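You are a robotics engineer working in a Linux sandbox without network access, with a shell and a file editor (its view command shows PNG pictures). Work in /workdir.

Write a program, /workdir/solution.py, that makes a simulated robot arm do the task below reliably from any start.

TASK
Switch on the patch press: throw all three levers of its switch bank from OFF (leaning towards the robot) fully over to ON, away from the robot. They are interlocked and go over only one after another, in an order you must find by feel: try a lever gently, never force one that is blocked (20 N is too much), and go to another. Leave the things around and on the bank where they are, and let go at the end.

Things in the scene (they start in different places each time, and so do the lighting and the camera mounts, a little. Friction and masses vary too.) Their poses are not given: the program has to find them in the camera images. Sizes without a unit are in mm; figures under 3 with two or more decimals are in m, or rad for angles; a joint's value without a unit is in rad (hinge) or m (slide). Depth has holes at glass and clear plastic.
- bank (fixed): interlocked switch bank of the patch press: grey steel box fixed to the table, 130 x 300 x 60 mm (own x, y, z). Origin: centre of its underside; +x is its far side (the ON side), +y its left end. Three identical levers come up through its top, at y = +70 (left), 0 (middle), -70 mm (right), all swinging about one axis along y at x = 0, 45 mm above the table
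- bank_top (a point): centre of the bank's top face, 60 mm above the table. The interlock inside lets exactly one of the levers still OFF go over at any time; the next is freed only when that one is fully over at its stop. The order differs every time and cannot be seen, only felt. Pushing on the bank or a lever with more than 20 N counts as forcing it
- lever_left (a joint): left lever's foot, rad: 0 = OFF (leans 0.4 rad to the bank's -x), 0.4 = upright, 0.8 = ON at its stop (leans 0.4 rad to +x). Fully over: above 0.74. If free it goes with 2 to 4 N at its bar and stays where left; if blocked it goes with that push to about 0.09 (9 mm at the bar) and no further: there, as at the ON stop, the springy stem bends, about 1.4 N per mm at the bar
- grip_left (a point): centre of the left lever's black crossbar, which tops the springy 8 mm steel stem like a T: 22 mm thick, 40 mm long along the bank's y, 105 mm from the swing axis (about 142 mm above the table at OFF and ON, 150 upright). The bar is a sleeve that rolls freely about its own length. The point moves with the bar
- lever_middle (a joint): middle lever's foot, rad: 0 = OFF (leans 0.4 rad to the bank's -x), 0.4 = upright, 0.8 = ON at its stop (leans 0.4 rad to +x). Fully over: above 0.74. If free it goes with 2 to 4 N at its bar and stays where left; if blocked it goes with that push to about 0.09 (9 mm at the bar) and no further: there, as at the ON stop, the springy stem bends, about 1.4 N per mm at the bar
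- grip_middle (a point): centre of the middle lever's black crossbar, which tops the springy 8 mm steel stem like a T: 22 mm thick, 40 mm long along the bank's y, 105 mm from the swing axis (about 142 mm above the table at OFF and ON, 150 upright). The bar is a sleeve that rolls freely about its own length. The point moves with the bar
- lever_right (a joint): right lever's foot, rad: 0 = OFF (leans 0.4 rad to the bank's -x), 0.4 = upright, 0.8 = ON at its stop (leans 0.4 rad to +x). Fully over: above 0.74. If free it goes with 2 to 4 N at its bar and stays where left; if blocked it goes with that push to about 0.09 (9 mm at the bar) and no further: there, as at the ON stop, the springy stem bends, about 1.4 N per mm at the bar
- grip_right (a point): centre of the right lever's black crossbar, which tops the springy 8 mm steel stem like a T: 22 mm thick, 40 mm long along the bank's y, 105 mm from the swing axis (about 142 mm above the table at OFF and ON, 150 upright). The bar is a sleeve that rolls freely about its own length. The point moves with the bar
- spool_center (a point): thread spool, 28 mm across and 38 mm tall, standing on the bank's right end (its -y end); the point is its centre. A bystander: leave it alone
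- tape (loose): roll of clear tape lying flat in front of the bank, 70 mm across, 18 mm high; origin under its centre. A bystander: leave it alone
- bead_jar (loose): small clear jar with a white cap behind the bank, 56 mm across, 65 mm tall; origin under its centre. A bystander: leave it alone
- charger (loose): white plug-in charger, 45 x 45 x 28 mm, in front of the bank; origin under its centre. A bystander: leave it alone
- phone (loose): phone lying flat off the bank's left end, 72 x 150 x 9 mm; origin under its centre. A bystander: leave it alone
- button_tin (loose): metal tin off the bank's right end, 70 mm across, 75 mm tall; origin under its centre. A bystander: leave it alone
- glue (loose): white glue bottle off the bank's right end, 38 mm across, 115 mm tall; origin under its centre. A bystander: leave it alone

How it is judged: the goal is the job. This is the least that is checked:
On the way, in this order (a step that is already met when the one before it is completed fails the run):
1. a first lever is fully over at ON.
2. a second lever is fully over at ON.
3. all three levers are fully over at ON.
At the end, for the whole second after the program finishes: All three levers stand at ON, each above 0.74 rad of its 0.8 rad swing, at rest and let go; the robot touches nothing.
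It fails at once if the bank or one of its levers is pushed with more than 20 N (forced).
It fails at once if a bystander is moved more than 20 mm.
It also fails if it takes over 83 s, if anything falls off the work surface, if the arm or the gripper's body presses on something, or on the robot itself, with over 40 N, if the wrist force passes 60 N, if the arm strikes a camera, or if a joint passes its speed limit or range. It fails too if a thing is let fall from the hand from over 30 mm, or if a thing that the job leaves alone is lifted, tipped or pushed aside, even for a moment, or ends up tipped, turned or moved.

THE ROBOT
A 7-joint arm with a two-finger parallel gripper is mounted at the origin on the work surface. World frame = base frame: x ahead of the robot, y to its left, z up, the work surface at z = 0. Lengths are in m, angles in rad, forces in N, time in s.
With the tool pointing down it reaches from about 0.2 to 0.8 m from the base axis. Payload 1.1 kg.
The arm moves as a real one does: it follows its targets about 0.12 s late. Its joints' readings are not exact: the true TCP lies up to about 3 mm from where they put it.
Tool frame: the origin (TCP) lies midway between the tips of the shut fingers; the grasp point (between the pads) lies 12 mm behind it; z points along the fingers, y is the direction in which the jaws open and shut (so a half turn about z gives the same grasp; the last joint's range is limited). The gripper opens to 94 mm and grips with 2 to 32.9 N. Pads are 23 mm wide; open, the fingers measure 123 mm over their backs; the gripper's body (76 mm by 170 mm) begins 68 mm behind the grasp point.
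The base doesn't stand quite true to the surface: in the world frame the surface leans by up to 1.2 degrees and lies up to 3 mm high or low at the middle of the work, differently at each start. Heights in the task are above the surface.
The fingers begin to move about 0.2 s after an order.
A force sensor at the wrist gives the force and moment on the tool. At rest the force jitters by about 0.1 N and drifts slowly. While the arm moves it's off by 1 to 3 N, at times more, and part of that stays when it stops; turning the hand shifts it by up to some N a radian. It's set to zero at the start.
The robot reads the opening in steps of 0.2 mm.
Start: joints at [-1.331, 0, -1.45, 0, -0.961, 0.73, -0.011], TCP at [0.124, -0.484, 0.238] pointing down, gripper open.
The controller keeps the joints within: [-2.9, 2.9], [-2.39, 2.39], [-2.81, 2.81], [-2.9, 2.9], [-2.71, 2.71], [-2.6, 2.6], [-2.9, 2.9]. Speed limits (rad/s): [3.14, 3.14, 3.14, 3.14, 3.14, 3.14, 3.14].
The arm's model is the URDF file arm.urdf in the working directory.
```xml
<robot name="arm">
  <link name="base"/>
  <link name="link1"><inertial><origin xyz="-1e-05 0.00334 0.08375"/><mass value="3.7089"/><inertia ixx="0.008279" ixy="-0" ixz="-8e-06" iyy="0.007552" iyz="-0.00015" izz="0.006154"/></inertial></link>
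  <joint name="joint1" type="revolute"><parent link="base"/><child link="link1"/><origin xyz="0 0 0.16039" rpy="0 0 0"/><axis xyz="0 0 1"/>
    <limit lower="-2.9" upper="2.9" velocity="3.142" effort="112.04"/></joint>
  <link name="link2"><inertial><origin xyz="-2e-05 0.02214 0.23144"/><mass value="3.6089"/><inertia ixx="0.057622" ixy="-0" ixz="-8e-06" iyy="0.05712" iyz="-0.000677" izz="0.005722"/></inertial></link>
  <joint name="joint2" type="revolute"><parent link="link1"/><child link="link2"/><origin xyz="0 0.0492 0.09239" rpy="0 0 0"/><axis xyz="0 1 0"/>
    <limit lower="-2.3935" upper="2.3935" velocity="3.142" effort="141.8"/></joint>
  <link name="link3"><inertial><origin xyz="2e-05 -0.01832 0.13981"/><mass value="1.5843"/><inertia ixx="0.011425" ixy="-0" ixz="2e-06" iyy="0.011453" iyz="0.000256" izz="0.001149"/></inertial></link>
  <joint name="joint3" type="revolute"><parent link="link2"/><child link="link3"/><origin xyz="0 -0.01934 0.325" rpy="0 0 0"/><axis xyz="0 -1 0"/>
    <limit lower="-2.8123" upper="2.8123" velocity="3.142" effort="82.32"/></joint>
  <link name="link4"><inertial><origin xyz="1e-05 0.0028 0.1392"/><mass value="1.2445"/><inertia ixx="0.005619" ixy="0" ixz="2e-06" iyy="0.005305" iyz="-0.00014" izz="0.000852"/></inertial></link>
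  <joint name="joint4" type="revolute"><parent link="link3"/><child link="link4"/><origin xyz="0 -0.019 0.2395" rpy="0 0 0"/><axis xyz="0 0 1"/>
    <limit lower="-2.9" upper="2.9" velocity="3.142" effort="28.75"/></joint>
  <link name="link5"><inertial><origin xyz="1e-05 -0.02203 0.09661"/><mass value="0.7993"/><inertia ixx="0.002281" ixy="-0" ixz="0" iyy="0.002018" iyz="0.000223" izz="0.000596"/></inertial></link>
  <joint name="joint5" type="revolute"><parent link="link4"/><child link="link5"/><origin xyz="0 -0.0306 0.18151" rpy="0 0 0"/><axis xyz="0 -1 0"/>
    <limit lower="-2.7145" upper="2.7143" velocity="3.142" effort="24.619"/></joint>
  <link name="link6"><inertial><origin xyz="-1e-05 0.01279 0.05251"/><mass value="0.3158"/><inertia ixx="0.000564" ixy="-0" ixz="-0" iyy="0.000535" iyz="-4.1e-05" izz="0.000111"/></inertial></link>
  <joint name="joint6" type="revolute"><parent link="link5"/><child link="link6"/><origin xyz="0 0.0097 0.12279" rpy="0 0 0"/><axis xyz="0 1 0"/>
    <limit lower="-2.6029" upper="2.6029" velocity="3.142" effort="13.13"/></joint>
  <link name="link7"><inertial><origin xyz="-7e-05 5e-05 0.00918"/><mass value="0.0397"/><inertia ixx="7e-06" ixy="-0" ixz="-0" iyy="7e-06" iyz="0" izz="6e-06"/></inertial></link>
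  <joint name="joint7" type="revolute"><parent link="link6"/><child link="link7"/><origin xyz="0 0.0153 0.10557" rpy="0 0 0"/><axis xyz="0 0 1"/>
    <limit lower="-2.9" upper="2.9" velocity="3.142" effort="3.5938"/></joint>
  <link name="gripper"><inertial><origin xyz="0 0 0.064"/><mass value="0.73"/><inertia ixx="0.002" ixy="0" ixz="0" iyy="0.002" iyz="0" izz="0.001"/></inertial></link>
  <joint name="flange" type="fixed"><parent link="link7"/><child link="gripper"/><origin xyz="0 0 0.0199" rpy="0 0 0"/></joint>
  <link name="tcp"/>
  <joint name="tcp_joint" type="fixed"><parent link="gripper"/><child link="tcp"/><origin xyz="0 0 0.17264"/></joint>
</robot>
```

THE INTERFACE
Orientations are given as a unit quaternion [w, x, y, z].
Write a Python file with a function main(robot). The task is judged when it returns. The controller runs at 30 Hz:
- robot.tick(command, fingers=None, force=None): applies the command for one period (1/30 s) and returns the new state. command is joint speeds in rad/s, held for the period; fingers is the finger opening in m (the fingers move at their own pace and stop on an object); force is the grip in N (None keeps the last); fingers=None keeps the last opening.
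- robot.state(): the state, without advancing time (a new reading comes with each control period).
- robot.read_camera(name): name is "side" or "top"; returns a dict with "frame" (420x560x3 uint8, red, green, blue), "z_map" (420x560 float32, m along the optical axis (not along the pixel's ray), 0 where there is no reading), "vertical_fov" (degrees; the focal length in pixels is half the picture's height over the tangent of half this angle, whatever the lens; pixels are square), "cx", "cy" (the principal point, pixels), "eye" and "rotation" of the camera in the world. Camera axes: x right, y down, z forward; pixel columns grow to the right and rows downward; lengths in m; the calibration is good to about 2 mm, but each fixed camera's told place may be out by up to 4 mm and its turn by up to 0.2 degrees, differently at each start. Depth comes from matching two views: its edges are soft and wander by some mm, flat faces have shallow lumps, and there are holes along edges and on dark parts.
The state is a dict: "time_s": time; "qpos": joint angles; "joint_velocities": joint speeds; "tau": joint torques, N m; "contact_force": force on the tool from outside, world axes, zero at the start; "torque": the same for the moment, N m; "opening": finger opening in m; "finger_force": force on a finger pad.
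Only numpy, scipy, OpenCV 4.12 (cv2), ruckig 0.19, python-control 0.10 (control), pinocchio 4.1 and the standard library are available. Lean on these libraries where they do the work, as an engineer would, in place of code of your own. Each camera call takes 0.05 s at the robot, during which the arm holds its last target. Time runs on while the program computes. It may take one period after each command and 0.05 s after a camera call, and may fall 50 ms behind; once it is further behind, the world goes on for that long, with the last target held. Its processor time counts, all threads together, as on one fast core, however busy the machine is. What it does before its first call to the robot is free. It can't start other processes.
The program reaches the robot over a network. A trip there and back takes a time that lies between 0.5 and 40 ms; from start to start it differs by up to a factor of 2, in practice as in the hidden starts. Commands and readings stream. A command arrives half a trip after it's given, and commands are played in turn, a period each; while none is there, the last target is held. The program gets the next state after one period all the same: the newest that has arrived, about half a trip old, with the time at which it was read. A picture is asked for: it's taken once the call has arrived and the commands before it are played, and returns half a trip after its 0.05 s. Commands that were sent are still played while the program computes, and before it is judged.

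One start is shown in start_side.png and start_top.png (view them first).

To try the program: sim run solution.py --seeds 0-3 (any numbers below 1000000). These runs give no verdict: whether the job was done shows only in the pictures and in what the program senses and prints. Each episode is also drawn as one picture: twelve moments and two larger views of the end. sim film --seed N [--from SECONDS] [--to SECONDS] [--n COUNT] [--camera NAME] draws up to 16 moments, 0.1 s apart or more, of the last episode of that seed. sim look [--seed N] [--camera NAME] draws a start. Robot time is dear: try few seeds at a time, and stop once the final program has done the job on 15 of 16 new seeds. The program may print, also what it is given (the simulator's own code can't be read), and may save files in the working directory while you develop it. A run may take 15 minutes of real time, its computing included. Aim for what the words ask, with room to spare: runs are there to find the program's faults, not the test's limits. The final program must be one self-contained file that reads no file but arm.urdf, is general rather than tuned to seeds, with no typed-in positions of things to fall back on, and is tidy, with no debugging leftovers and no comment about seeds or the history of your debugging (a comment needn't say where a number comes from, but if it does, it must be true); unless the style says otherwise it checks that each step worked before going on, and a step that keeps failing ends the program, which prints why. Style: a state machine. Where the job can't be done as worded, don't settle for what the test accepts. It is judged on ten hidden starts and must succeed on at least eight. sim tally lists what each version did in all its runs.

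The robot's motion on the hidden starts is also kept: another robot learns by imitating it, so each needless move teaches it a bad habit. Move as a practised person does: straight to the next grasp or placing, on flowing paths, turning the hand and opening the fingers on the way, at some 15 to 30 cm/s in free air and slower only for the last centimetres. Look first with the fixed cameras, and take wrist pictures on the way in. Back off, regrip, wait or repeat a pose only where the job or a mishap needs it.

View /workdir/start_side.png

View /workdir/start_top.png

```bash
cd /workdir; ls -la; sim --help; cat arm.urdf | head -5; nproc
```

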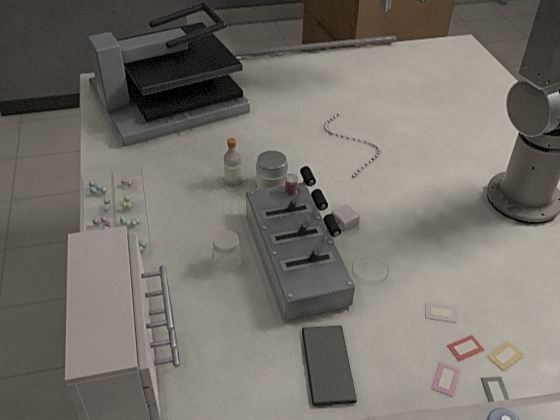

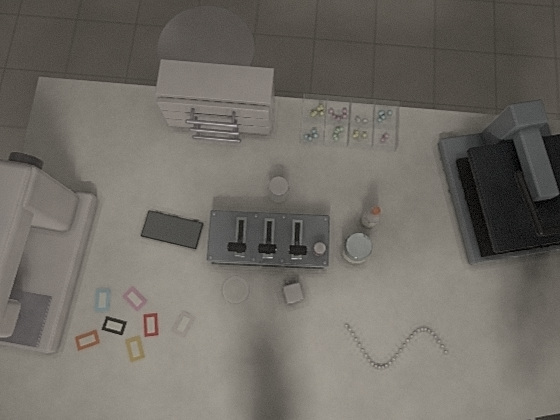

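```text
total 632
drwxr-xr-x  3 agent agent   4096 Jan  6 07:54 .
drwxr-xr-x 23 root  root    4096 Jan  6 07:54 ..
-rw-r--r--  1 agent agent   3451 Jan  1  1970 arm.urdf
drwxr-xr-x  2 agent agent   4096 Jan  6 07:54 pics
-rw-r--r--  1 agent agent 319595 Jan  1  1970 start_side.png
-rw-r--r--  1 agent agent 305870 Jan  1  1970 start_top.png
usage: sim [-h] {run,look,film,tally} ...

positional arguments:
  {run,look,film,tally}

options:
  -h, --help            show this help message and exit
<robot name="arm">
  <link name="base"/>
  <link name="link1"><inertial><origin xyz="-1e-05 0.00334 0.08375"/><mass value="3.7089"/><inertia ixx="0.008279" ixy="-0" ixz="-8e-06" iyy="0.007552" iyz="-0.00015" izz="0.006154"/></inertial></link>
  <joint name="joint1" type="revolute"><parent link="base"/><child link="link1"/><origin xyz="0 0 0.16039" rpy="0 0 0"/><axis xyz="0 0 1"/>
    <limit lower="-2.9" upper="2.9" velocity="3.142" effort="112.04"/></joint>
4
```

```bash
cd /workdir; for c in run look film tally; do sim $c --help; done; mkdir -p data; cat > grab.py <<'E'
import numpy as np, pickle, time
def main(robot):
    s=robot.state(); print(s)
    d={n:[robot.read_camera(n) for _ in range(2)] for n in ("top","side")}
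    for n in d: print({k:v for k,v in d[n][0].items() if k not in("frame","z_map")})
    pickle.dump(d,open("data/g_%.5f.pkl"%abs(np.array(d["top"][0]["eye"]).sum()),"wb"))
E
sim run grab.py --seeds 0-5; ls data pics
```

```text
usage: sim run [-h] [--seeds SEEDS] [--film] program

positional arguments:
  program

options:
  -h, --help     show this help message and exit
  --seeds SEEDS
  --film
usage: sim look [-h] [--seed SEED] [--camera CAMERA]

options:
  -h, --help       show this help message and exit
  --seed SEED
  --camera CAMERA
usage: sim film [-h] [--seed SEED] [--from START] [--to STOP] [--n N]
                [--camera CAMERA]

options:
  -h, --help       show this help message and exit
  --seed SEED
  --from START
  --to STOP
  --n N
  --camera CAMERA
usage: sim tally [-h] [program]

positional arguments:
  program

options:
  -h, --help  show this help message and exit
seed 0: ran (1.52 s)
  peaks (forces smoothed over 0.04 s; joint_speed as a share of its limit): {'wrist_N': 0.03, 'joint_speed': 0.0}
  printed:
    {'time_s': 0.0, 'qpos': array([-1.33150708e+00,  9.70716609e-04, -1.45150028e+00,  9.48716997e-05,
           -9.61323722e-01,  7.29583344e-01, -1.04809557e-02]), 'joint_velocities': array([-8.56201082e-04, -3.61128091e-04, -6.20609696e-04, -4.60099089e-05,
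            2.47636343e-04,  1.47259430e-03,  6.30001054e-06]), 'tau': array([-1.12391209e-01, -1.55952517e+01,  2.05848065e+01, -4.41758658e-01,
            1.37851013e+00, -1.89950990e-02,  5.06071309e-02]), 'contact_force': array([0., 0., 0.]), 'torque': array([-0.00329834, -0.00213349, -0.00496122]), 'finger_force': 0.0, 'opening': 0.093972}
    {'vertical_fov': 46.488838674969706, 'cx': 279.05386608962647, 'cy': 209.73385790024014, 'eye': array([0.31185192, 0.007476  , 1.24659035]), 'rotation': array([ 0.08504833, -0.69406372,  0.71065372, -0.07754758])}
    {'vertical_fov': 37.827010968558895, 'cx': 274.49738183739487, 'cy': 207.10258877223245, 'eye': array([0.76528723, 0.82706087, 0.89214813]), 'rotation': array([-0.04888497,  0.09118636,  0.91371379, -0.39296618])}
seed 1: ran (1.52 s)
  peaks (forces smoothed over 0.04 s; joint_speed as a share of its limit): {'wrist_N': 0.02, 'joint_speed': 0.0}
  printed:
    {'time_s': 0.0, 'qpos': array([-1.33150946e+00,  9.87134802e-04, -1.45151874e+00,  7.04414435e-05,
           -9.61319163e-01,  7.29610271e-01, -1.05045466e-02]), 'joint_velocities': array([-4.32812015e-04, -7.05273424e-05,  2.85887408e-04,  6.75061376e-04,
            5.99727543e-04,  2.43106118e-04,  1.88613728e-04]), 'tau': array([ 2.15103467e-01, -2.04169694e+01,  2.06091521e+01, -3.16750586e-01,
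            1.40475056e+00,  1.44295866e-02,  4.95790693e-02]), 'contact_force': array([0., 0., 0.]), 'torque': array([ 0.00489579, -0.01120133,  0.00331403]), 'finger_force': 0.0, 'opening': 0.093972}
    {'vertical_fov': 46.488838674969706, 'cx': 279.05386608962647, 'cy': 209.73385790024014, 'eye': array([0.31653248, 0.03224415, 1.27157511]), 'rotation': array([ 0.07838216, -0.68896719,  0.71638027, -0.07732888])}
    {'vertical_fov': 37.827010968558895, 'cx': 274.49738183739487, 'cy': 207.10258877223245, 'eye': array([0.77893737, 0.85279903, 0.89152574]), 'rotation': array([-0.04732353,  0.10961673,  0.91001164, -0.39701822])}
seed 2: ran (1.52 s)
  peaks (forces smoothed over 0.04 s; joint_speed as a share of its limit): {'wrist_N': 0.02, 'joint_speed': 0.0}
  printed:
    {'time_s': 0.0, 'qpos': array([-1.33147541e+00,  9.81005157e-04, -1.45152040e+00,  9.67216680e-05,
           -9.61333139e-01,  7.29626497e-01, -1.04969818e-02]), 'joint_velocities': array([ 8.80369952e-04,  2.29923236e-04,  8.08462054e-05, -2.00084764e-04,
            6.16696680e-04,  4.14610935e-05,  5.38160916e-04]), 'tau': array([-1.88613013e-01, -1.55526579e+01,  1.57770301e+01, -4.56463587e-01,
            1.39825034e+00, -1.79327018e-02, -8.76204074e-03]), 'contact_force': array([0., 0., 0.]), 'torque': array([ 0.00123299,  0.00643257, -0.00350342]), 'finger_force': 0.0, 'opening': 0.093972}
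    {'vertical_fov': 46.488838674969706, 'cx': 279.05386608962647, 'cy': 209.73385790024014, 'eye': array([0.3005413 , 0.03064381, 1.27052827]), 'rotation': array([ 0.08306157, -0.66787334,  0.73490565, -0.08342459])}
    {'vertical_fov': 37.827010968558895, 'cx': 274.49738183739487, 'cy': 207.10258877223245, 'eye': array([0.75739252, 0.84084996, 0.92911911]), 'rotation': array([-0.03947811,  0.08843235,  0.9171598 , -0.38657353])}
seed 3: ran (1.52 s)
  peaks (forces smoothed over 0.04 s; joint_speed as a share of its limit): {'wrist_N': 0.02, 'joint_speed': 0.0}
  printed:
    {'time_s': 0.0, 'qpos': array([-1.33147870e+00,  9.86951532e-04, -1.45153414e+00,  1.05026482e-04,
           -9.61303566e-01,  7.29602214e-01, -1.04937461e-02]), 'joint_velocities': array([ 3.78127720e-05,  5.66152508e-04,  4.76614189e-04, -1.85086051e-04,
           -1.28497317e-04, -7.89369307e-04, -1.70303463e-04]), 'tau': array([ -0.32376345, -15.77925285,  15.7910988 ,  -0.55209675,
             1.36417221,   0.03199741,   0.06142474]), 'contact_force': array([0., 0., 0.]), 'torque': array([-0.00325836, -0.00452971, -0.00692671]), 'finger_force': 0.0, 'opening': 0.093972}
    {'vertical_fov': 46.488838674969706, 'cx': 279.05386608962647, 'cy': 209.73385790024014, 'eye': array([0.29417186, 0.02486405, 1.26339919]), 'rotation': array([-0.0816299 ,  0.73276457, -0.67118888,  0.07679934])}
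    {'vertical_fov': 37.827010968558895, 'cx': 274.49738183739487, 'cy': 207.10258877223245, 'eye': array([0.72703665, 0.85379649, 0.88602017]), 'rotation': array([-0.03601741,  0.09492282,  0.90799859, -0.40648612])}
seed 4: ran (1.52 s)
  peaks (forces smoothed over 0.04 s; joint_speed as a share of its limit): {'wrist_N': 0.01, 'joint_speed': 0.0}
  printed:
    {'time_s': 0.0, 'qpos': array([-1.33150424e+00,  9.90089632e-04, -1.45152576e+00,  9.26466363e-05,
           -9.61316966e-01,  7.29600686e-01, -1.05193548e-02]), 'joint_velocities': array([-3.03303584e-04, -3.80875661e-04, -8.13363465e-04,  2.62734044e-04,
            1.04885148e-03, -2.18174989e-04,  6.72530711e-05]), 'tau': array([  0.17036734, -15.88151527,  15.77123789,  -0.38612946,
             1.33465739,   0.07814229,  -0.02226334]), 'contact_force': array([0., 0., 0.]), 'torque': array([ 0.01286579, -0.00924075,  0.01381638]), 'finger_force': 0.0, 'opening': 0.093972}
    {'vertical_fov': 46.488838674969706, 'cx': 279.05386608962647, 'cy': 209.73385790024014, 'eye': array([0.31259554, 0.02330562, 1.27539277]), 'rotation': array([-0.08216929,  0.73096409, -0.67282439,  0.07903829])}
    {'vertical_fov': 37.827010968558895, 'cx': 274.49738183739487, 'cy': 207.10258877223245, 'eye': array([0.7902142 , 0.82744933, 0.90780872]), 'rotation': array([-0.06003785,  0.11725105,  0.90904709, -0.39532396])}
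seed 5: ran (1.52 s)
  peaks (forces smoothed over 0.04 s; joint_speed as a share of its limit): {'wrist_N': 0.02, 'joint_speed': 0.0}
  printed:
    {'time_s': 0.0, 'qpos': array([-1.33148774e+00,  9.65486829e-04, -1.45151508e+00,  7.47548051e-05,
           -9.61315940e-01,  7.29597297e-01, -1.05229353e-02]), 'joint_velocities': array([-0.00039891, -0.00050682,  0.0001531 ,  0.00036269, -0.00021202,
           -0.00251282, -0.00062816]), 'tau': array([ -0.10922837, -15.52127907,  20.58916967,  -0.52206981,
             1.37447633,  -0.03475257,   0.07306664]), 'contact_force': array([0., 0., 0.]), 'torque': array([-0.00108731,  0.00291038,  0.00466536]), 'finger_force': 0.0, 'opening': 0.093972}
    {'vertical_fov': 46.488838674969706, 'cx': 279.05386608962647, 'cy': 209.73385790024014, 'eye': array([0.30669642, 0.02114793, 1.25660657]), 'rotation': array([ 0.08286533, -0.66725228,  0.73627438, -0.07620873])}
    {'vertical_fov': 37.827010968558895, 'cx': 274.49738183739487, 'cy': 207.10258877223245, 'eye': array([0.74789979, 0.83390665, 0.91177034]), 'rotation': array([-0.03820165,  0.10733147,  0.91202978, -0.39398257])}
6 run
data:
g_1.56592.pkl
g_1.58244.pkl
g_1.58445.pkl
g_1.60171.pkl
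g_1.61129.pkl
g_1.62035.pkl

pics:
```

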